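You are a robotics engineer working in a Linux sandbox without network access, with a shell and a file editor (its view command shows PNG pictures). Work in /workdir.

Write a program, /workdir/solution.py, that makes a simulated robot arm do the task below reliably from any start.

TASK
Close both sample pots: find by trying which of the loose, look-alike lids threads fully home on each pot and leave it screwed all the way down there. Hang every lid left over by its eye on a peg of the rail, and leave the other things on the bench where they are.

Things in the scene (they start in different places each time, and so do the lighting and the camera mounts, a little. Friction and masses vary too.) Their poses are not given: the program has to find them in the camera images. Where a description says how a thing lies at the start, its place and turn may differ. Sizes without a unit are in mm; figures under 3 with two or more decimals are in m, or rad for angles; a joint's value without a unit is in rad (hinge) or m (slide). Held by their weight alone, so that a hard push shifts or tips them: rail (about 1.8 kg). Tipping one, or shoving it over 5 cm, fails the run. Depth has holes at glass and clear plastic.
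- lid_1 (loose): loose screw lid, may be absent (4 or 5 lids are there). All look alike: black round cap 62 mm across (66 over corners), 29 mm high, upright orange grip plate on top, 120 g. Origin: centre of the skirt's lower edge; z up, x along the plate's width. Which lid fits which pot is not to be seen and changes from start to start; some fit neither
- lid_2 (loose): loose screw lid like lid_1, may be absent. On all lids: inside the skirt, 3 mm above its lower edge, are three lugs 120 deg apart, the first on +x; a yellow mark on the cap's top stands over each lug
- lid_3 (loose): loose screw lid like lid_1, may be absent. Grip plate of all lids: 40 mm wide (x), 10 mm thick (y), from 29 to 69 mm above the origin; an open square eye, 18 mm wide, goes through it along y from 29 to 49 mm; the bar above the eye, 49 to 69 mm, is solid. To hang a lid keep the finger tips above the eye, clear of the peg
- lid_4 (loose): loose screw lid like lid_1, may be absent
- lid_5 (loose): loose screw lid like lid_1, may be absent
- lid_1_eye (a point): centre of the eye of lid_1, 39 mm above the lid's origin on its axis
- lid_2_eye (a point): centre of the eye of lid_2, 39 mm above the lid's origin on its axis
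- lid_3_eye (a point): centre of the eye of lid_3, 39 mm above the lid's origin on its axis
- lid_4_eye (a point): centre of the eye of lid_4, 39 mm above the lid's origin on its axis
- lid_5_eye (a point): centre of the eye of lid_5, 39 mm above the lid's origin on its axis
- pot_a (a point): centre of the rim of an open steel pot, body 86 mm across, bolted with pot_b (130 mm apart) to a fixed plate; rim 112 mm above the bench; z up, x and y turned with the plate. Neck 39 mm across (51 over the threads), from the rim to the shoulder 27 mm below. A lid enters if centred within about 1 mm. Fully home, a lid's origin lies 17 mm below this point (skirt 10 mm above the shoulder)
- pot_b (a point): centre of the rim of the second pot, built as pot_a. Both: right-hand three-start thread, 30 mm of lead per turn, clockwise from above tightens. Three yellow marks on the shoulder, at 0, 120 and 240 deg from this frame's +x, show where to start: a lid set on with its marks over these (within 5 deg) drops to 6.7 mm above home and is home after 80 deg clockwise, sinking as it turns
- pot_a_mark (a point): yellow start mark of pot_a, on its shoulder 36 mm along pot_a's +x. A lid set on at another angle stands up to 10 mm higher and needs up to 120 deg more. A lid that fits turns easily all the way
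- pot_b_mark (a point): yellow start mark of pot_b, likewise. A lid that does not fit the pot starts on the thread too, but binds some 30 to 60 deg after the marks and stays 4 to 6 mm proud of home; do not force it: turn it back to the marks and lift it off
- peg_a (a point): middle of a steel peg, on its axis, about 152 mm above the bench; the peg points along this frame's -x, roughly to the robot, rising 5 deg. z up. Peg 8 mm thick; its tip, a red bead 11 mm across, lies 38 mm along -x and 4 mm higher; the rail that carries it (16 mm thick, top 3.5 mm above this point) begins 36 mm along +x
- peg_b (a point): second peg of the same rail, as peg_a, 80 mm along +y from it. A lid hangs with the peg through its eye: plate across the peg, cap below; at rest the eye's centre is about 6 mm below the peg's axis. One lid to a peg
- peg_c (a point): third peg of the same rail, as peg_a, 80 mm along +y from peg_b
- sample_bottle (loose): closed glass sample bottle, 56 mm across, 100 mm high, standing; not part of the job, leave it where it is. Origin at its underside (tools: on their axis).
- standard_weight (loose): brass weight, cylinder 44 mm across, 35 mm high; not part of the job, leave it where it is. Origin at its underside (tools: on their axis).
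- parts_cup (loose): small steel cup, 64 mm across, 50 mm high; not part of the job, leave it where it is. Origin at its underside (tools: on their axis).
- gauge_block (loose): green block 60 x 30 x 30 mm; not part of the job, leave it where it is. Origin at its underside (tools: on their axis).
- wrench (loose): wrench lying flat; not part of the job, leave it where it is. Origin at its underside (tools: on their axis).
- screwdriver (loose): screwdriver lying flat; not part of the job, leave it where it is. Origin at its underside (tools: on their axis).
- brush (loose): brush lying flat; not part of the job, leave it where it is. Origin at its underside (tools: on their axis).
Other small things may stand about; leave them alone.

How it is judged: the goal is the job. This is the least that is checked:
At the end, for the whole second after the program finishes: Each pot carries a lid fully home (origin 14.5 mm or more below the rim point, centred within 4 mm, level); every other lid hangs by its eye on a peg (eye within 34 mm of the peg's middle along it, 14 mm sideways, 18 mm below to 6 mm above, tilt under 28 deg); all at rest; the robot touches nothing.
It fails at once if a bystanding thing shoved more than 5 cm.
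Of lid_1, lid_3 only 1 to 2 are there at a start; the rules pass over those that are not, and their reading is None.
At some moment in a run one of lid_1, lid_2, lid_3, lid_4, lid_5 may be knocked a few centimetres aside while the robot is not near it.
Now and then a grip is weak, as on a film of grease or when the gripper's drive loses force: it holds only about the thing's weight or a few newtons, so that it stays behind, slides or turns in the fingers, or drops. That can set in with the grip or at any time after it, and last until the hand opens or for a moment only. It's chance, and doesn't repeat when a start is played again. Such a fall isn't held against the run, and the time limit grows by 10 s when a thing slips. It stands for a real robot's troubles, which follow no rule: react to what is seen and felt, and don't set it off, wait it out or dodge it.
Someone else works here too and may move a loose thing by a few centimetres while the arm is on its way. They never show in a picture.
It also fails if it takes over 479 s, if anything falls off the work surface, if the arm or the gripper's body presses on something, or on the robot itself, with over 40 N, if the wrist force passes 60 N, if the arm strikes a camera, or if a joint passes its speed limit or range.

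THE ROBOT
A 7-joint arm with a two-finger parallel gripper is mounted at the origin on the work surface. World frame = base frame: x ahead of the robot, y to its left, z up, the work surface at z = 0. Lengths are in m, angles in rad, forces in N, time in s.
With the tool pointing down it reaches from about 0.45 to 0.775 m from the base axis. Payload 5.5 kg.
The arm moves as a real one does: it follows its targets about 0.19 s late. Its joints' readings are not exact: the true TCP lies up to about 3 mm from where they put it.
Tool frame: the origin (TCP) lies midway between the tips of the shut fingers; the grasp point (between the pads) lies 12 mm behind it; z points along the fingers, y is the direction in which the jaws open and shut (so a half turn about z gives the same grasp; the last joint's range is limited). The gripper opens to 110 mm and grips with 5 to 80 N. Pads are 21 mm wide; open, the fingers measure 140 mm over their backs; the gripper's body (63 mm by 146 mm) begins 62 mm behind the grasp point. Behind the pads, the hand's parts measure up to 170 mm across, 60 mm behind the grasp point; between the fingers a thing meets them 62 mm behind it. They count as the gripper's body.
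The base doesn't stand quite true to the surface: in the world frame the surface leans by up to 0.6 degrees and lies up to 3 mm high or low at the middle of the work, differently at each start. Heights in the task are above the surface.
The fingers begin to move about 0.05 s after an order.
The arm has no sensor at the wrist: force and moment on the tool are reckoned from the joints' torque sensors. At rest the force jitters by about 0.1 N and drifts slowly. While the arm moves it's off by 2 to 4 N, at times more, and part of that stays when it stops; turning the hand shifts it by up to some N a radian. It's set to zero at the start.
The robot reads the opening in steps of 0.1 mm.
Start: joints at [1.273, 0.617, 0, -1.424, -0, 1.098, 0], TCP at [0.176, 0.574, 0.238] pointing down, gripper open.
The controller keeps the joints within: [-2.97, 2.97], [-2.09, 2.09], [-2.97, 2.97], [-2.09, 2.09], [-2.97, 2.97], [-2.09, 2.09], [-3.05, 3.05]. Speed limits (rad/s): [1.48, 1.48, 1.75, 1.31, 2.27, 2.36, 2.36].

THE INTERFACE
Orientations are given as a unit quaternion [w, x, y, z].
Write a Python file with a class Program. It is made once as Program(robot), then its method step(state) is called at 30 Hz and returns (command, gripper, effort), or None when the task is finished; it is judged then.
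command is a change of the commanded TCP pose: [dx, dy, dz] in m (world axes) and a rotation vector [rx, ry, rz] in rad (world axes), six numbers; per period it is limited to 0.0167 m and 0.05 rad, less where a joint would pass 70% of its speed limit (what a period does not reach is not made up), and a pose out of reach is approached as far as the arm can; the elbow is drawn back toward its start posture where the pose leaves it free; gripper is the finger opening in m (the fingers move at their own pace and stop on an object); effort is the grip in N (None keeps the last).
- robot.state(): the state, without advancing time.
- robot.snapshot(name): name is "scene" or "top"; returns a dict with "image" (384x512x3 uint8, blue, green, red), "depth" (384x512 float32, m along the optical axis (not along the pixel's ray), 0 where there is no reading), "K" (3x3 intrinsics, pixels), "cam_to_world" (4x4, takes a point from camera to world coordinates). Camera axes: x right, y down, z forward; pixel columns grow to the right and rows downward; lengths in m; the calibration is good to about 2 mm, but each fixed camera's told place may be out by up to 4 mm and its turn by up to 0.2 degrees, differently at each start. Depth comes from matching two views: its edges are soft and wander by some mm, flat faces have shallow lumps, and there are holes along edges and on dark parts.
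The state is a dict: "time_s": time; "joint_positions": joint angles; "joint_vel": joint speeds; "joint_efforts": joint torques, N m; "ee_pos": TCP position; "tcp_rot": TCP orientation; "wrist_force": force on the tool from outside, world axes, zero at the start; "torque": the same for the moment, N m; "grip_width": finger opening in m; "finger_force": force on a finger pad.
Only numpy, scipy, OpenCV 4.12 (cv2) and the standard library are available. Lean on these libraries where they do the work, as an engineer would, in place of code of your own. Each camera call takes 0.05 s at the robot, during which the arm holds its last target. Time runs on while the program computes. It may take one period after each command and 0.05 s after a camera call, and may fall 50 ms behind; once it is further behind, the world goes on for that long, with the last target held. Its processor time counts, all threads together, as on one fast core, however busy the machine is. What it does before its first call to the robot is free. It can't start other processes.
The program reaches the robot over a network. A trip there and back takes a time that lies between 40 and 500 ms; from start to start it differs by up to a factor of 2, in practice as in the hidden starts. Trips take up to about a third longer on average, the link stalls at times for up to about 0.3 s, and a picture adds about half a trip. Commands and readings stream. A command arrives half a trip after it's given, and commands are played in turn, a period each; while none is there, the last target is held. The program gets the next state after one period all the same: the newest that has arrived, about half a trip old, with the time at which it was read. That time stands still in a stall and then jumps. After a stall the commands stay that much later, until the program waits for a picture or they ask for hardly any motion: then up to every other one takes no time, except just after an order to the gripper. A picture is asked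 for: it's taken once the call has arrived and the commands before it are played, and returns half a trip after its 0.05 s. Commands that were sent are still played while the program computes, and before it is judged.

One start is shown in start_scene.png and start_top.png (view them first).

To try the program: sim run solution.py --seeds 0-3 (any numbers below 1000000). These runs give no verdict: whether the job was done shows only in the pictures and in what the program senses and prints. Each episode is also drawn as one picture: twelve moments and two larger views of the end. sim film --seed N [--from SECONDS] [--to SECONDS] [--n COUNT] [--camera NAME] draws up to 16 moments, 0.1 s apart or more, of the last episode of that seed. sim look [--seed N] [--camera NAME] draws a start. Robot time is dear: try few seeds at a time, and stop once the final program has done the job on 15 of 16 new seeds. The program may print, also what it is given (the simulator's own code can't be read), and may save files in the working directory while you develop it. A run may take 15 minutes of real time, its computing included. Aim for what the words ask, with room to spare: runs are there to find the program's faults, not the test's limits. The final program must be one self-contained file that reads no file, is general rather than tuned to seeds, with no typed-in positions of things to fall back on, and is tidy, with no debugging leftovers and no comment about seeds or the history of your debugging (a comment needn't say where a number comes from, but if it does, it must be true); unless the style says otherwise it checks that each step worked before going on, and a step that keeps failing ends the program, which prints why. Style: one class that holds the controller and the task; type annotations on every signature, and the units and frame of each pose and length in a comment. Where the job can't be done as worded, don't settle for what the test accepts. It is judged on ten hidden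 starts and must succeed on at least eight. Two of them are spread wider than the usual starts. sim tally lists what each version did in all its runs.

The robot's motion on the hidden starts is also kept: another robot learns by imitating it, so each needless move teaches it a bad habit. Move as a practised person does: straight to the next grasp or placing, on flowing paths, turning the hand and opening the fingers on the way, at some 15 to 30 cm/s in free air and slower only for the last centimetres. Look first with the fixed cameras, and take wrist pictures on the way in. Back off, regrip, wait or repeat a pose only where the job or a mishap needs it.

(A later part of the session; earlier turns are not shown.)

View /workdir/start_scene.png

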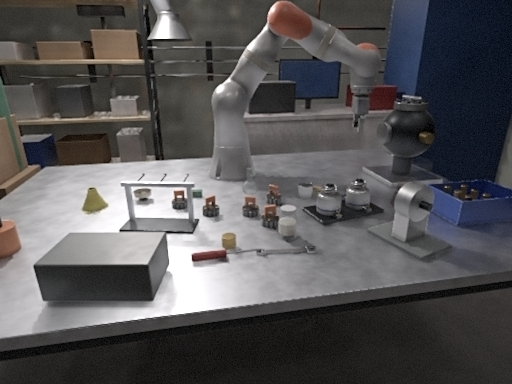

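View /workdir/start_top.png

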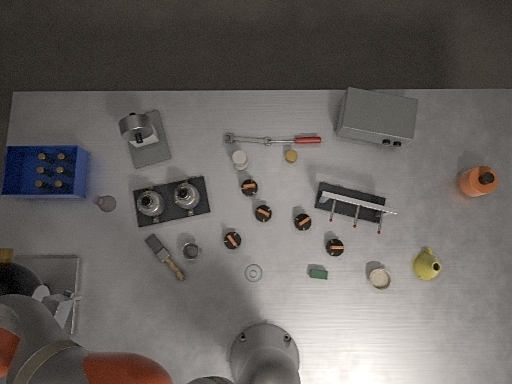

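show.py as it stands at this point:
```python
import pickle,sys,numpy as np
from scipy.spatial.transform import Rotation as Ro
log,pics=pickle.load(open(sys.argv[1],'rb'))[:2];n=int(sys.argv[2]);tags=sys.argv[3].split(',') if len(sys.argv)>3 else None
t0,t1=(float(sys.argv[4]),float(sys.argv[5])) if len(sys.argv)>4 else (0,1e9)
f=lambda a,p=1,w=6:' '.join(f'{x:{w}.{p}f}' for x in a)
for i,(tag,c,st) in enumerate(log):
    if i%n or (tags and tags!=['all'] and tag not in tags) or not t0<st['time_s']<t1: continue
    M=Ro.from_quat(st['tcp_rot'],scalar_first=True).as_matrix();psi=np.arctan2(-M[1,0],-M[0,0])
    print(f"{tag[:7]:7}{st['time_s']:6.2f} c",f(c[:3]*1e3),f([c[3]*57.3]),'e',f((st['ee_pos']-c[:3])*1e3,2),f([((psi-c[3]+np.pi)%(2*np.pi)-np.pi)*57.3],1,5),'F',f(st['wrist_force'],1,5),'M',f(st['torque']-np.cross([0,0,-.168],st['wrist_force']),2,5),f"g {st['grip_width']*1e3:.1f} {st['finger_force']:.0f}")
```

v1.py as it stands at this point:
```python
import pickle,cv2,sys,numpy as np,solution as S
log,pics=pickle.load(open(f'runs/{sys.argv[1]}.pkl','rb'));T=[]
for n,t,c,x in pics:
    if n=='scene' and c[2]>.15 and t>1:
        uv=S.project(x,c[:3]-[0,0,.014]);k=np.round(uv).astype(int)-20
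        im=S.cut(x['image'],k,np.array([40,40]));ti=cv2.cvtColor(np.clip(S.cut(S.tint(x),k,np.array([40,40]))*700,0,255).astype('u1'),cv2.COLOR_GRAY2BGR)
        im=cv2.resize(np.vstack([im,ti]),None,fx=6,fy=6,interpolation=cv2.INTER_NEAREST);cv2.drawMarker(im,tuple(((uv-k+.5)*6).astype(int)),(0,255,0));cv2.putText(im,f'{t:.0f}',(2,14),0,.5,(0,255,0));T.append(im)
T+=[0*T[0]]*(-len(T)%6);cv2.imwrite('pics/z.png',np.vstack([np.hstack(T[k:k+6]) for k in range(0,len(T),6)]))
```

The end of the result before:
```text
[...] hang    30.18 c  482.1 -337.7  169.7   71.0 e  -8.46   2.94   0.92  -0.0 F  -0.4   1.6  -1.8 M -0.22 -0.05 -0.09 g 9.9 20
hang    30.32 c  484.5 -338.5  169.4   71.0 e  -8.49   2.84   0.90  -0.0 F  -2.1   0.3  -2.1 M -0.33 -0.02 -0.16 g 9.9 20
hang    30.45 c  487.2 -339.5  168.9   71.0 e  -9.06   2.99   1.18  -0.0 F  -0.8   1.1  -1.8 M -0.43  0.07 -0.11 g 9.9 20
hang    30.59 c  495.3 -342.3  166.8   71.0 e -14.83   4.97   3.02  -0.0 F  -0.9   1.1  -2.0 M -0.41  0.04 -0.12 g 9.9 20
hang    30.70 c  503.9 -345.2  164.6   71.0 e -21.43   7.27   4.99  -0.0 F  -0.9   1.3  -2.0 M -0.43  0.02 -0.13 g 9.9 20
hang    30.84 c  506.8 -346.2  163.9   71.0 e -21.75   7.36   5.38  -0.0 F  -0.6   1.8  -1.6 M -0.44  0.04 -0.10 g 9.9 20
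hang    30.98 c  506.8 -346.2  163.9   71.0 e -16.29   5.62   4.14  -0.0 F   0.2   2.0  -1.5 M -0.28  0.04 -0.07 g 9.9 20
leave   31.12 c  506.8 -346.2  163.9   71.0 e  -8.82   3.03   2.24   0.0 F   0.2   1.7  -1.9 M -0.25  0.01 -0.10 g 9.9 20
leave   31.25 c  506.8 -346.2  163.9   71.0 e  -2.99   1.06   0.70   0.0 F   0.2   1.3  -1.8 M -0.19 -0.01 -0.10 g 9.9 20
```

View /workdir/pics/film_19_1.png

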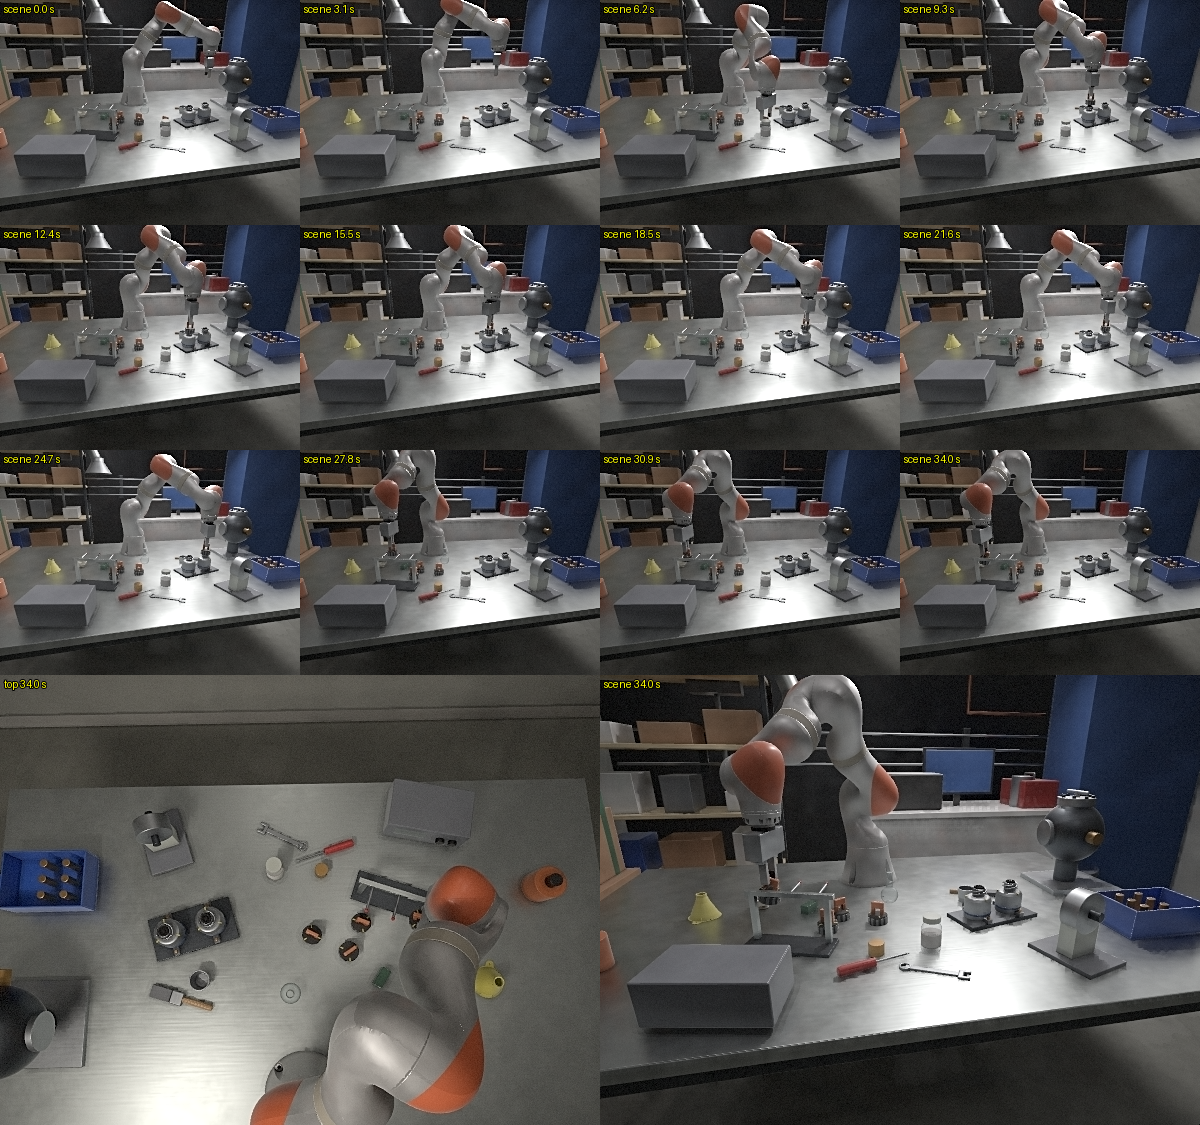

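```bash
cd /workdir; python3 show.py runs/2_542.pkl 2 all 21.6 24|cut -c1-150; python3 - <<'E'
import pickle,numpy as np,solution as S
np.set_printoptions(precision=2,suppress=True,linewidth=170)
log,pics=pickle.load(open('runs/2_542.pkl','rb'))
for tag,c,st in log[::8]:
    if 14<st['time_s']<20: print(tag,round(st['time_s'],2),st['joint_efforts'],st['wrist_force'],st['joint_positions'])
E
cat > replay.py <<'E'
import pickle,numpy as np,solution as S,sys
np.set_printoptions(precision=3,suppress=True,linewidth=170)
def boot(name):
    log,pics=pickle.load(open(f'runs/{name}.pkl','rb'))
    class Rob:
        def snapshot(s,n): return [p for p in pics if p[0]==n][0][3]
        def state(s): return log[0][2]
    p=S.Program(Rob());p.state=log[0][2];p.adopt_measured_pose();p.survey();return p,log,pics
E
python3 - <<'E'
from replay import *
p,log,pics=boot('2_542')
l=p.lids[1];p.held=l;p.opening=0
yaw=p.rail[2]+np.pi/2
g=p.on_peg(0,-.052,yaw);s=p.aim(p.rim(1,.012),.9);ob=p.obstacles()
print(g,S.clearance(np.array([s,g]),ob,0,.061), S.clearance(g+np.outer(np.arange(0,.1,.01),S.UP),ob,0,.061))
print(p.plan(s,g).shape)
c=p.clutter;print(c[c[:,2]>.11][:,:2].round(1).tolist()[::25])
E
```

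```text
take    21.69 c  546.4   78.9   92.7  -31.6 e  -0.04   0.07   4.42  -0.2 F   3.9  -6.8  -0.8 M  0.01 -0.03  0.38 g 70.1 0
take    21.78 c  546.4   78.9   86.5  -31.6 e  -0.02   0.02  10.07  -0.1 F   4.2  -6.5  -0.6 M  0.01 -0.02  0.37 g 70.1 0
take    21.83 c  546.4   78.9   79.3  -31.6 e  -0.01   0.01  17.11  -0.0 F   4.1  -6.5  -0.4 M -0.00 -0.03  0.37 g 70.1 0
take    21.92 c  546.4   78.9   75.0  -31.6 e  -0.00  -0.03  21.29  -0.0 F   4.1  -6.6  -0.3 M  0.00 -0.03  0.37 g 70.1 0
take    21.98 c  546.4   78.9   71.7  -31.6 e   0.00  -0.04  24.58  -0.0 F   4.1  -6.6  -0.3 M -0.01 -0.03  0.37 g 70.1 0
take    22.03 c  546.4   78.9   68.4  -31.6 e   0.01  -0.02  27.89  -0.0 F   4.0  -6.5  -0.1 M -0.01 -0.03  0.37 g 70.1 0
take    22.10 c  546.4   78.9   65.0  -31.6 e   0.02  -0.00  30.96  -0.0 F   4.0  -6.6   0.2 M -0.01 -0.04  0.38 g 70.1 0
take    22.18 c  546.4   78.9   61.7  -31.6 e   0.07  -0.01  33.05  -0.0 F   4.0  -6.8   0.4 M  0.01 -0.04  0.38 g 70.1 0
take    22.23 c  546.4   78.9   58.4  -31.6 e   0.13   0.01  34.15  -0.0 F   3.8  -6.5   0.8 M -0.01 -0.03  0.36 g 70.1 0
take    22.31 c  546.4   78.9   56.5  -31.6 e   0.13   0.00  31.16   0.0 F   4.1  -6.7   0.0 M -0.01 -0.02  0.37 g 70.1 0
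take    22.38 c  546.4   78.9   56.2  -31.6 e   0.07  -0.01  26.49  -0.0 F   3.9  -6.3  -0.2 M -0.02 -0.00  0.36 g 70.1 0
take    22.44 c  546.4   78.9   56.2  -31.6 e   0.02  -0.01  22.05  -0.0 F   4.2  -6.6  -0.2 M -0.02 -0.01  0.38 g 70.1 0
take    22.52 c  546.4   78.9   56.2  -31.6 e   0.02  -0.00  17.62   0.0 F   4.2  -6.4  -0.0 M -0.04 -0.01  0.37 g 70.1 0
take    22.57 c  546.4   78.9   56.2  -31.6 e   0.02  -0.00  14.42   0.0 F   4.4  -7.1  -0.0 M -0.04 -0.01  0.40 g 70.1 0
take    22.64 c  546.4   78.9   56.2  -31.6 e   0.02  -0.01  10.91  -0.0 F   3.9  -7.5  -0.3 M -0.00 -0.02  0.39 g 70.1 0
take    22.72 c  546.4   78.9   56.2  -31.6 e   0.02  -0.00   7.10   0.0 F   4.4  -7.7  -1.0 M  0.00 -0.04  0.42 g 70.1 0
take    22.77 c  546.4   78.9   56.2  -31.6 e  -0.01  -0.01   4.53  -0.0 F   4.5  -7.4  -1.0 M  0.00 -0.03  0.41 g 70.1 0
take    22.85 c  546.4   78.9   56.2  -31.6 e  -0.04  -0.02   2.30   0.0 F   4.3  -7.0  -0.7 M -0.02 -0.00  0.39 g 70.1 0
take    22.92 c  546.4   78.9   56.2  -31.6 e  -0.05  -0.00   1.20   0.0 F   4.3  -6.9  -0.2 M -0.03 -0.02  0.38 g 70.1 0
bring_t 22.98 c  546.4   78.9   57.8  -31.6 e  -0.03  -0.01  -0.96   0.0 F   4.3  -7.2  -0.1 M -0.02 -0.01  0.40 g 70.1 0
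bring_t 23.04 c  546.4   78.9   61.1  -31.6 e  -0.02  -0.01  -4.51   0.0 F   4.3  -7.4   0.1 M -0.03  0.00  0.40 g 70.1 0
bring_t 23.12 c  546.4   78.9   64.4  -31.6 e  -0.00  -0.01  -8.02   0.0 F   4.3  -7.5   0.1 M -0.02 -0.00  0.40 g 55.8 0
bring_t 23.18 c  546.4   78.9   67.8  -31.6 e  -0.00  -0.01 -11.43   0.0 F   4.3  -7.4   0.1 M -0.02 -0.01  0.41 g 34.5 0
bring_t 23.25 c  546.4   78.9   72.1  -31.5 e  -0.01  -0.03 -15.85  -0.1 F   6.5  -5.5  -1.6 M  0.07  0.02  0.41 g 9.9 20
bring_t 23.29 c  546.4   79.0   78.9  -30.5 e  -0.01  -0.10 -22.60  -1.1 F   4.2  -7.4  -0.3 M -0.02 -0.01  0.40 g 9.9 20
bring_t 23.38 c  546.4   79.3   88.3  -29.1 e  -0.06  -0.37 -32.01  -2.6 F   4.2  -7.4  -1.3 M -0.03 -0.01  0.40 g 9.9 20
bring_t 23.44 c  546.5   79.9  100.4  -27.2 e  -0.10  -0.99 -43.70  -4.4 F   4.2  -7.3  -1.8 M -0.02 -0.02  0.40 g 9.9 20
bring_t 23.52 c  546.5   81.2  115.1  -24.8 e  -0.15  -2.30 -56.78  -6.8 F   4.2  -7.3  -2.1 M -0.00 -0.05  0.40 g 9.9 20
bring_t 23.57 c  546.5   83.4  131.1  -22.2 e  -0.19  -4.47 -70.79  -9.5 F   4.4  -7.8  -2.6 M  0.01 -0.06  0.43 g 9.9 20
bring_t 23.65 c  546.6   86.4  146.8  -19.4 e  -0.24  -7.49 -83.38 -12.2 F   3.9  -8.4  -2.7 M  0.04 -0.06  0.44 g 9.9 20
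bring_t 23.71 c  546.7   90.4  162.2  -16.6 e  -0.34 -11.41 -95.72 -15.0 F   3.7  -8.5  -3.2 M  0.02 -0.07  0.43 g 9.9 20
bring_t 23.77 c  546.8   95.4  177.0  -13.6 e  -0.47 -16.47 -106.05 -17.6 F   3.7  -8.5  -3.7 M  0.03 -0.07  0.42 g 9.9 20
bring_t 23.85 c  547.0  101.6  191.1  -10.7 e  -0.63 -22.52 -113.06 -19.7 F   4.3  -8.2  -4.4 M  0.06 -0.09  0.43 g 9.9 20
bring_t 23.91 c  547.2  109.1  204.5   -7.6 e  -0.77 -29.72 -118.93 -21.7 F   3.7  -7.8  -4.6 M  0.09 -0.09  0.38 g 9.9 20
bring_t 23.98 c  547.4  117.9  216.8   -4.5 e  -0.88 -37.74 -118.98 -22.9 F   3.9  -7.6  -5.0 M  0.12 -0.11  0.38 g 9.9 20
screw 14.14 [ -0.12 -51.62  -0.59  17.08  -0.44  -0.39  -0.03] [-0.28 -0.44 17.51] [ 0.47  0.7  -0.01 -1.51  0.01  0.93 -0.48]
screw 14.4 [  2.18 -52.37  -1.87  17.7    0.29  -0.52   0.86] [-0.43 -0.88 16.26] [ 0.47  0.7  -0.01 -1.51  0.01  0.93 -0.48]
screw 14.68 [  0.5  -59.78  -0.25  20.67  -0.19   0.31   0.06] [ 1.87 -0.87  2.93] [ 0.48  0.7  -0.03 -1.51  0.03  0.93 -0.39]
screw 14.93 [  1.12 -61.53  -0.22  21.51   0.06   0.53   0.13] [ 2.72 -1.63 -0.9 ] [ 0.5   0.7  -0.06 -1.51  0.05  0.93 -0.28]
screw 15.19 [  1.42 -59.48  -0.2   20.45   0.24   0.38   0.11] [ 2.55 -2.29  3.48] [ 0.52  0.7  -0.09 -1.51  0.07  0.93 -0.15]
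screw 15.47 [  2.01 -59.74  -0.08  20.73   0.48   0.32   0.13] [ 2.71 -3.43  2.79] [ 0.54  0.71 -0.11 -1.51  0.09  0.93 -0.01]
screw 15.72 [  2.5  -57.83   0.18  18.77   0.78   0.97   0.26] [ 5.02 -3.4   5.48] [ 0.55  0.71 -0.13 -1.51  0.11  0.93  0.11]
screw 16.01 [  2.23 -58.39  -0.5   19.4    0.66   0.74   0.23] [ 4.02 -3.29  4.85] [ 0.57  0.71 -0.15 -1.51  0.13  0.93  0.26]
screw 16.27 [  2.79 -58.11  -0.2   19.35   0.95   0.65   0.27] [ 4.15 -4.45  5.48] [ 0.58  0.71 -0.17 -1.51  0.14  0.93  0.39]
screw 16.53 [  3.24 -57.8    0.    19.05   1.17   0.8    0.33] [ 4.69 -5.06  6.03] [ 0.59  0.71 -0.19 -1.51  0.15  0.93  0.53]
screw 16.8 [  3.59 -59.12  -0.23  20.14   1.31   0.56   0.46] [ 4.05 -5.81  4.12] [ 0.6   0.72 -0.2  -1.51  0.17  0.93  0.66]
screw 17.06 [  5.07 -58.59   1.24  20.24   2.05   0.32   0.46] [ 4.44 -8.77  5.91] [ 0.61  0.72 -0.22 -1.51  0.18  0.93  0.79]
screw 17.32 [  6.52 -55.44   2.83  19.6    2.77  -0.26   0.56] [  3.44 -12.23  12.03] [ 0.62  0.72 -0.23 -1.51  0.19  0.93  0.93]
screw 17.58 [  8.   -56.35   4.02  21.35   3.47  -0.96   0.59] [  1.89 -15.66  11.6 ] [ 0.62  0.72 -0.24 -1.52  0.2   0.93  1.06]
screw 17.87 [  6.91 -55.63   2.86  21.96   3.19  -1.76   0.62] [ -0.98 -15.34  13.75] [ 0.63  0.72 -0.25 -1.52  0.21  0.93  1.21]
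screw 18.13 [  8.82 -56.03   4.6   22.17   4.12  -1.48   0.8 ] [  0.47 -18.48  13.17] [ 0.64  0.72 -0.26 -1.52  0.21  0.93  1.35]
screw 18.4 [  7.73 -58.23   6.68  24.18   4.16  -2.01   0.16] [ -0.95 -21.59  11.01] [ 0.64  0.72 -0.27 -1.52  0.22  0.93  1.49]
leave 18.68 [  9.16 -58.05   5.33  24.23   4.65  -2.01   0.9 ] [ -1.05 -20.96  10.47] [ 0.63  0.72 -0.26 -1.52  0.21  0.93  1.55]
take 19.53 [  5.7  -62.58   1.48  24.04   2.48  -0.75   0.56] [  1.4  -11.56   0.04] [ 0.6   0.72 -0.2  -1.52  0.17  0.92  1.59]
take 19.82 [  4.71 -65.65   2.29  24.86   2.02  -0.61   0.66] [  1.36 -11.76  -0.67] [ 0.6   0.72 -0.2  -1.52  0.17  0.93  1.59]
   0.0 s  4 lids found
[ 0.443 -0.401  0.175  1.602  0.   ] [0.004 0.014] [0.014 0.014 0.014 0.014 0.014 0.015 0.019 0.027 0.036 0.046]
Traceback (most recent call last):
  File "<stdin>", line 7, in <module>
  File "/workdir/solution.py", line 856, in plan
    raise RuntimeError("there is no clear path")
RuntimeError: there is no clear path
```

```bash
cd /workdir; python3 v1.py 2_542; sim film --seed 0 --from 22.6 --to 24.2 --n 16;  python3 show.py runs/2_542.pkl 2 all 54.9 56|cut -c1-150; python3 - <<'E'
from replay import *
p,log,pics=boot('2_542')
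l=p.lids[1];p.held=l;p.opening=0
g=p.on_peg(0,-.052,p.rail[2]+np.pi/2);s=p.aim(p.rim(1,.012),.9)
o=S.clearance
def cl(poses,*a):
    r=o(poses,*a)
    if len(poses)>2: print(poses[:,2].max().round(3),(r*1e3).round()[[0,1,2,3,4,5,-6,-5,-4,-3,-2,-1]],r.min(),poses[r.argmin()])
    return r
S.clearance=cl
p.plan(s,g)
E
```

View /workdir/pics/z.png

```text
picture: /workdir/pics/part_0_0.png
take    54.92 c  547.3   79.1   64.7   54.1 e   0.03   0.05  30.98   0.0 F   0.8   0.9   2.2 M -0.06 -0.04  0.05 g 70.1 0
take    54.98 c  547.3   79.1   61.4   54.1 e   0.08   0.02  32.99   0.0 F   0.5   0.9   2.3 M -0.05 -0.05  0.04 g 70.1 0
take    55.04 c  547.3   79.1   58.1   54.1 e   0.14   0.00  33.07   0.0 F   1.0   0.7   1.9 M -0.03 -0.04  0.06 g 70.1 0
take    55.12 c  547.3   79.1   56.4   54.1 e   0.10  -0.01  29.51   0.0 F   0.7   0.5   0.9 M -0.02 -0.03  0.05 g 70.1 0
take    55.18 c  547.3   79.1   56.2   54.1 e   0.04  -0.02  24.89   0.0 F   1.0   0.1   0.1 M -0.02 -0.02  0.04 g 70.1 0
take    55.25 c  547.3   79.1   56.2   54.1 e   0.02  -0.02  20.65   0.0 F   0.9   0.7   0.2 M -0.01 -0.02  0.05 g 70.1 0
take    55.29 c  547.3   79.1   56.2   54.1 e   0.01  -0.01  18.21   0.0 F   1.3   0.9   0.2 M  0.00 -0.03  0.08 g 70.1 0
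take    55.38 c  547.3   79.1   56.2   54.1 e   0.01  -0.02  13.21   0.0 F   1.4   1.2   0.5 M -0.03 -0.04  0.08 g 70.1 0
take    55.45 c  547.3   79.1   56.2   54.1 e   0.02  -0.03   9.74   0.0 F   1.7   1.0   0.5 M -0.01 -0.02  0.10 g 70.1 0
take    55.51 c  547.3   79.1   56.2   54.1 e   0.02  -0.02   6.82   0.0 F   1.7   0.7   0.3 M -0.02 -0.02  0.09 g 70.1 0
take    55.58 c  547.3   79.1   56.2   54.1 e  -0.03  -0.03   3.73   0.0 F   1.6   0.7  -0.3 M -0.01 -0.02  0.07 g 70.1 0
take    55.64 c  547.3   79.1   56.2   54.1 e  -0.05  -0.02   2.17   0.0 F   1.7   0.2   0.1 M -0.02 -0.02  0.07 g 70.1 0
take    55.69 c  547.3   79.1   56.2   54.1 e  -0.05  -0.03   1.33   0.0 F   1.4   0.0   0.4 M -0.03 -0.02  0.05 g 70.1 0
bring_t 55.77 c  547.3   79.1   57.8   54.1 e  -0.03  -0.03  -0.94   0.0 F   1.5  -0.1   0.5 M -0.04 -0.04  0.05 g 70.1 0
bring_t 55.85 c  547.3   79.1   61.1   54.1 e  -0.01  -0.02  -4.58   0.0 F   1.4  -0.1   0.6 M -0.02 -0.02  0.05 g 69.5 0
bring_t 55.92 c  547.3   79.1   64.4   54.1 e  -0.01  -0.02  -8.05  -0.0 F   1.4  -0.1   0.5 M -0.02 -0.01  0.04 g 53.1 0
bring_t 55.98 c  547.3   79.1   67.8   54.1 e  -0.01  -0.02 -11.45   0.0 F   1.3  -0.2   0.5 M -0.01 -0.02  0.04 g 27.9 0
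   0.0 s  4 lids found
0.198 [ 4. 10. 12. 14. 15. 17.  2. 10. 19. 14. 12. 14.] 0.0 [ 0.477 -0.204  0.197  1.416  0.   ]
0.198 [ 4. 13. 17. 18. 19. 20.  4. 13. 17. 13. 13. 14.] 0.0 [ 0.476 -0.206  0.198  1.418  0.   ]
0.218 [ 4. 15. 21. 25. 28. 31.  6. 16. 16. 13. 13. 14.] 0.0 [ 0.475 -0.211  0.217  1.415  0.   ]
0.218 [ 4. 18. 28. 34. 37. 39. 13. 18. 13. 12. 14. 14.] 0.0 [ 0.476 -0.206  0.218  1.41   0.   ]
0.198 [ 4. 16. 19. 19. 19. 21.  7. 17. 15. 12. 13. 14.] 0.0 [ 0.475 -0.212  0.198  1.434  0.   ]
0.238 [ 4. 18. 28. 35. 40. 44. 11. 19. 14. 12. 13. 14.] 0.0033171244 [ 0.453 -0.335  0.223  1.515  0.   ]
0.238 [ 4. 18. 32. 44. 52. 56. 21. 14. 12. 13. 14. 14.] 0.0038081817 [0.556 0.389 0.183 0.9   0.   ]
0.218 [ 4. 19. 32. 39. 39. 39. 20. 14. 12. 14. 14. 14.] 0.0 [ 0.474 -0.215  0.218  1.437  0.   ]
0.258 [ 4. 18. 31. 41. 49. 55. 20. 15. 13. 13. 14. 14.] 0.0038081817 [0.556 0.389 0.183 0.9   0.   ]
0.258 [ 4. 19. 33. 47. 59. 69. 25. 16. 13. 14. 14. 14.] 0.0038081817 [0.556 0.389 0.183 0.9   0.   ]
0.238 [ 4. 19. 34. 48. 57. 59. 20. 17. 14. 14. 14. 14.] 0.0038081817 [0.556 0.389 0.183 0.9   0.   ]
0.278 [ 4. 18. 32. 45. 55. 63. 23. 14. 12. 13. 14. 14.] 0.0038081817 [0.556 0.389 0.183 0.9   0.   ]
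0.278 [ 4. 19. 33. 48. 62. 75. 29. 18. 14. 14. 14. 14.] 0.0038081817 [0.556 0.389 0.183 0.9   0.   ]
0.258 [ 4. 19. 33. 48. 63. 75. 30. 19. 14. 14. 14. 14.] 0.0038081817 [0.556 0.389 0.183 0.9   0.   ]
0.298 [ 4. 18. 33. 46. 58. 69. 24. 15. 13. 13. 14. 14.] 0.0038081817 [0.556 0.389 0.183 0.9   0.   ]
0.298 [ 4. 19. 33. 48. 63. 77. 30. 19. 14. 14. 14. 14.] 0.0038081817 [0.556 0.389 0.183 0.9   0.   ]
0.278 [ 4. 19. 34. 49. 64. 79. 32. 19. 14. 14. 14. 14.] 0.0038081817 [0.556 0.389 0.183 0.9   0.   ]
0.318 [ 4. 19. 33. 47. 60. 72. 26. 16. 13. 14. 14. 14.] 0.0038081817 [0.556 0.389 0.183 0.9   0.   ]
0.318 [ 4. 19. 34. 48. 63. 78. 31. 19. 14. 14. 14. 14.] 0.0038081817 [0.556 0.389 0.183 0.9   0.   ]
0.298 [ 4. 19. 34. 49. 63. 78. 31. 19. 14. 14. 14. 14.] 0.0038081817 [0.556 0.389 0.183 0.9   0.   ]
0.338 [ 4. 19. 33. 47. 61. 74. 27. 17. 13. 14. 14. 14.] 0.0038081817 [0.556 0.389 0.183 0.9   0.   ]
0.338 [ 4. 19. 33. 48. 63. 78. 31. 19. 14. 14. 14. 14.] 0.0038081817 [0.556 0.389 0.183 0.9   0.   ]
0.318 [ 4. 19. 34. 48. 63. 78. 31. 19. 14. 14. 14. 14.] 0.0038081817 [0.556 0.389 0.183 0.9   0.   ]
0.358 [ 4. 19. 33. 48. 62. 76. 28. 17. 13. 14. 14. 14.] 0.0038081817 [0.556 0.389 0.183 0.9   0.   ]
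0.358 [ 4. 19. 33. 48. 63. 77. 30. 19. 14. 14. 14. 14.] 0.0038081817 [0.556 0.389 0.183 0.9   0.   ]
0.338 [ 4. 19. 34. 49. 64. 79. 32. 19. 14. 14. 14. 14.] 0.0038081817 [0.556 0.389 0.183 0.9   0.   ]
0.378 [ 4. 19. 33. 48. 62. 76. 29. 17. 13. 14. 14. 14.] 0.0038081817 [0.556 0.389 0.183 0.9   0.   ]
0.378 [ 4. 19. 34. 48. 63. 78. 31. 19. 14. 14. 14. 14.] 0.0038081817 [0.556 0.389 0.183 0.9   0.   ]
0.358 [ 4. 19. 34. 49. 64. 78. 31. 19. 14. 14. 14. 14.] 0.0038081817 [0.556 0.389 0.183 0.9   0.   ]
0.378 [ 4. 19. 34. 48. 63. 78. 31. 19. 14. 14. 14. 14.] 0.0038081817 [0.556 0.389 0.183 0.9   0.   ]
Traceback (most recent call last):
  File "<stdin>", line 11, in <module>
  File "/workdir/solution.py", line 856, in plan
    raise RuntimeError("there is no clear path")
RuntimeError: there is no clear path
```

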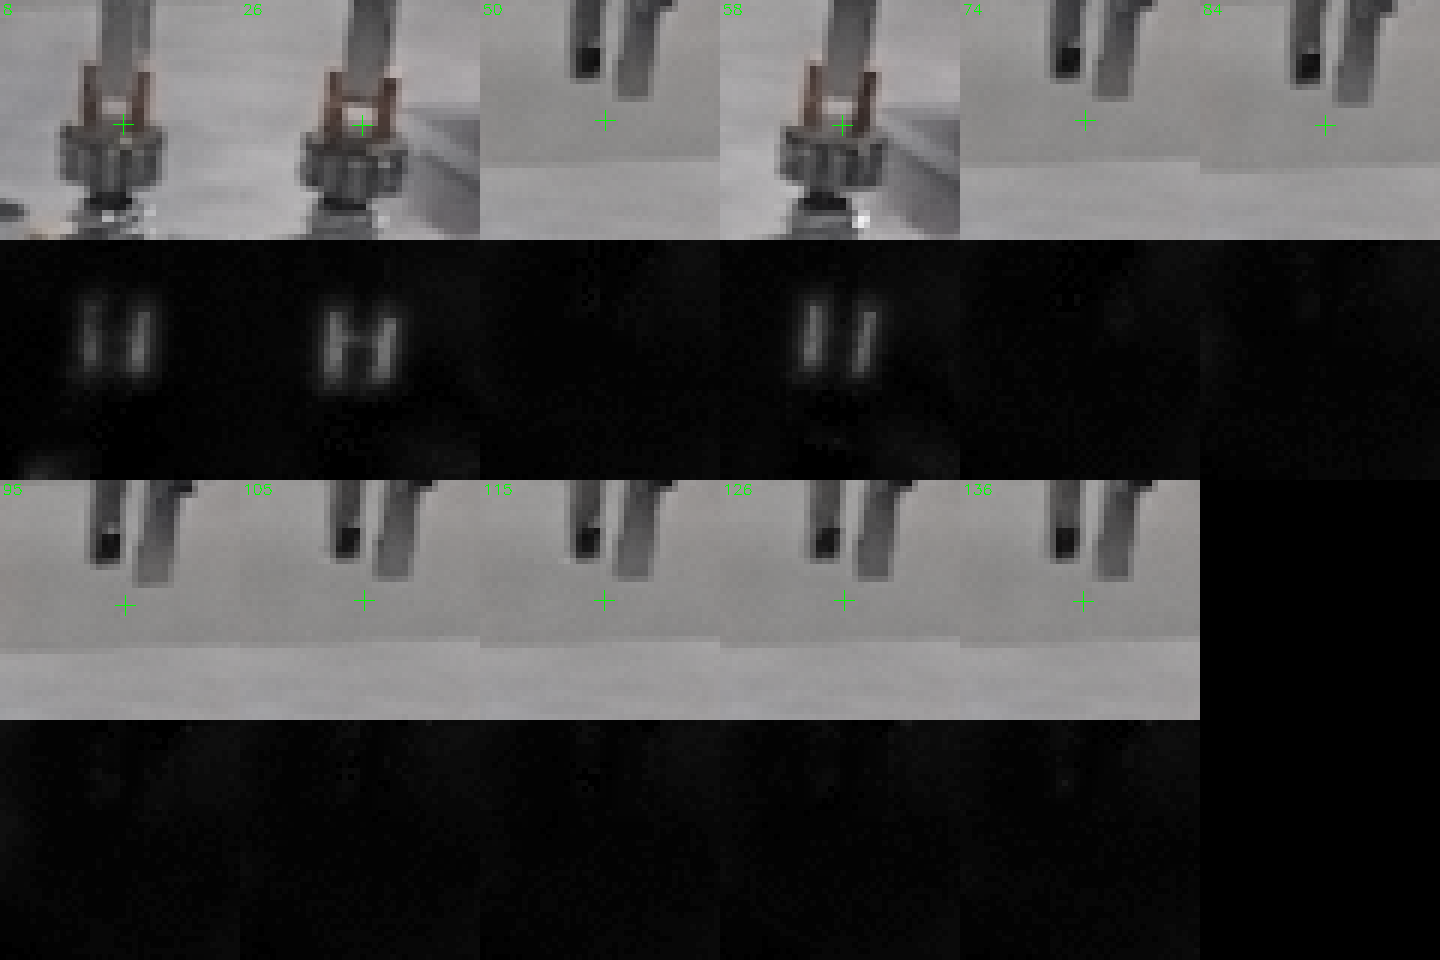

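```bash
cd /workdir; python3 - <<'E'
import pickle
log,_=pickle.load(open('runs/2_542.pkl','rb'))
print([(round(s['time_s'],2),round(s['grip_width']*1e3,1),round(s['finger_force'],1),round(s['ee_pos'][2]*1e3,1),round(s['wrist_force'][2],1)) for t,c,s in log if 23.1<s['time_s']<26.5].__repr__().replace('np.float64',''))
E
```

View /workdir/pics/part_0_0.png

```text
[(23.12, 55.8, 0.0, (56.4), (0.1)), (23.14, 47.0, 0.0, (56.4), (0.1)), (23.18, 34.5, 0.0, (56.3), (0.1)), (23.21, 21.2, 0.0, (56.3), (0.1)), (23.25, 9.9, 20.0, (56.3), (-1.6)), (23.28, 9.9, 20.0, (56.3), (-0.5)), (23.29, 9.9, 20.0, (56.3), (-0.3)), (23.33, 9.9, 20.0, (56.2), (-0.0)), (23.38, 9.9, 20.0, (56.3), (-1.3)), (23.41, 9.9, 20.0, (56.4), (-1.5)), (23.44, 9.9, 20.0, (56.7), (-1.8)), (23.47, 9.9, 20.0, (57.1), (-1.8)), (23.52, 9.9, 20.0, (58.4), (-2.1)), (23.55, 9.9, 20.0, (59.4), (-2.3)), (23.57, 9.9, 20.0, (60.3), (-2.6)), (23.62, 9.9, 20.0, (62.0), (-3.2)), (23.65, 9.9, 20.0, (63.5), (-2.7)), (23.68, 9.9, 20.0, (64.7), (-2.9)), (23.71, 9.9, 20.0, (66.4), (-3.2)), (23.74, 9.9, 20.0, (68.5), (-3.7)), (23.77, 9.9, 20.0, (70.9), (-3.7)), (23.82, 9.9, 20.0, (74.6), (-4.1)), (23.85, 9.9, 20.0, (78.1), (-4.4)), (23.87, 9.9, 20.0, (80.0), (-4.2)), (23.91, 9.9, 20.0, (85.5), (-4.6)), (23.95, 9.9, 20.0, (92.0), (-4.8)), (23.98, 9.9, 20.0, (97.8), (-5.0)), (24.01, 9.9, 20.0, (102.6), (-4.7)), (24.02, 9.9, 20.0, (105.8), (-4.6)), (24.06, 9.9, 20.0, (112.7), (-5.1)), (24.11, 9.9, 20.0, (123.5), (-3.5)), (24.13, 9.9, 20.0, (129.0), (-3.4)), (24.17, 9.9, 20.0, (136.4), (-2.6)), (24.21, 9.9, 20.0, (145.8), (-2.5)), (24.24, 9.9, 20.0, (153.2), (-2.2)), (24.28, 9.9, 20.0, (162.4), (-2.2)), (24.32, 9.9, 20.0, (169.7), (-1.6)), (24.35, 9.9, 20.0, (176.9), (-1.7)), (24.37, 9.9, 20.0, (180.4), (-1.1)), (24.42, 9.9, 20.0, (190.7), (-0.9)), (24.43, 9.9, 20.0, (194.0), (-0.8)), (24.48, 9.9, 20.0, (203.7), (-1.7)), (24.5, 9.9, 20.0, (206.8), (-2.0)), (24.53, 9.9, 20.0, (212.9), (-1.5)), (24.58, 9.9, 20.0, (221.4), (-0.7)),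 (24.61, 9.9, 20.0, (225.4), (-1.2)), (24.65, 9.9, 20.0, (231.6), (-0.5)), (24.68, 9.9, 20.0, (235.1), (-0.9)), (24.7, 9.9, 20.0, (238.4), (-1.1)), (24.73, 9.9, 20.0, (241.5), (-0.4)), (24.77, 9.9, 20.0, (246.2), (-1.4)), (24.82, 9.9, 20.0, (251.1), (-1.2)), (24.84, 9.9, 20.0, (253.2), (-1.2)), (24.88, 9.9, 20.0, (255.7), (-1.2)), (24.92, 9.9, 20.0, (258.3), (-1.0)), (24.94, 9.9, 20.0, (259.7), (-1.1)), (24.98, 9.9, 20.0, (261.4), (-1.1)), (25.01, 9.9, 20.0, (262.2), (-1.3)), (25.05, 9.9, 20.0, (263.2), (-1.3)), (25.08, 9.9, 20.0, (263.7), (-2.1)), (25.12, 9.9, 20.0, (264.1), (-1.6)), (25.15, 9.9, 20.0, (264.2), (-1.9)), (25.18, 9.9, 20.0, (264.1), (-2.1)), (25.21, 9.9, 20.0, (263.9), (-2.0)), (25.25, 9.9, 20.0, (263.4), (-1.2)), (25.28, 9.9, 20.0, (262.8), (-0.9)), (25.31, 9.9, 20.0, (262.2), (-0.7)), (25.35, 9.9, 20.0, (261.0), (-1.5)), (25.38, 9.9, 20.0, (260.1), (-0.7)), (25.42, 9.9, 20.0, (258.3), (-0.2)), (25.44, 9.9, 20.0, (257.1), (-0.7)), (25.48, 9.9, 20.0, (254.6), (0.5)), (25.51, 9.9, 20.0, (252.9), (0.6)), (25.53, 9.9, 20.0, (250.9), (0.7)), (25.58, 9.9, 20.0, (246.4), (0.0)), (25.62, 9.9, 20.0, (242.9), (0.4)), (25.64, 9.9, 20.0, (239.9), (0.3)), (25.68, 9.9, 20.0, (234.6), (0.5)), (25.72, 9.9, 20.0, (230.0), (1.3)), (25.75, 9.9, 20.0, (225.3), (0.7)), (25.77, 9.9, 20.0, (221.8), (0.6)), (25.8, 9.9, 20.0, (218.3), (-0.1)), (25.84, 9.9, 20.0, (212.7), (-0.8)), (26.45, 9.9, 20.0, (190.4), (0.3)), (26.48, 9.9, 20.0, (190.4), (0.3))]
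```

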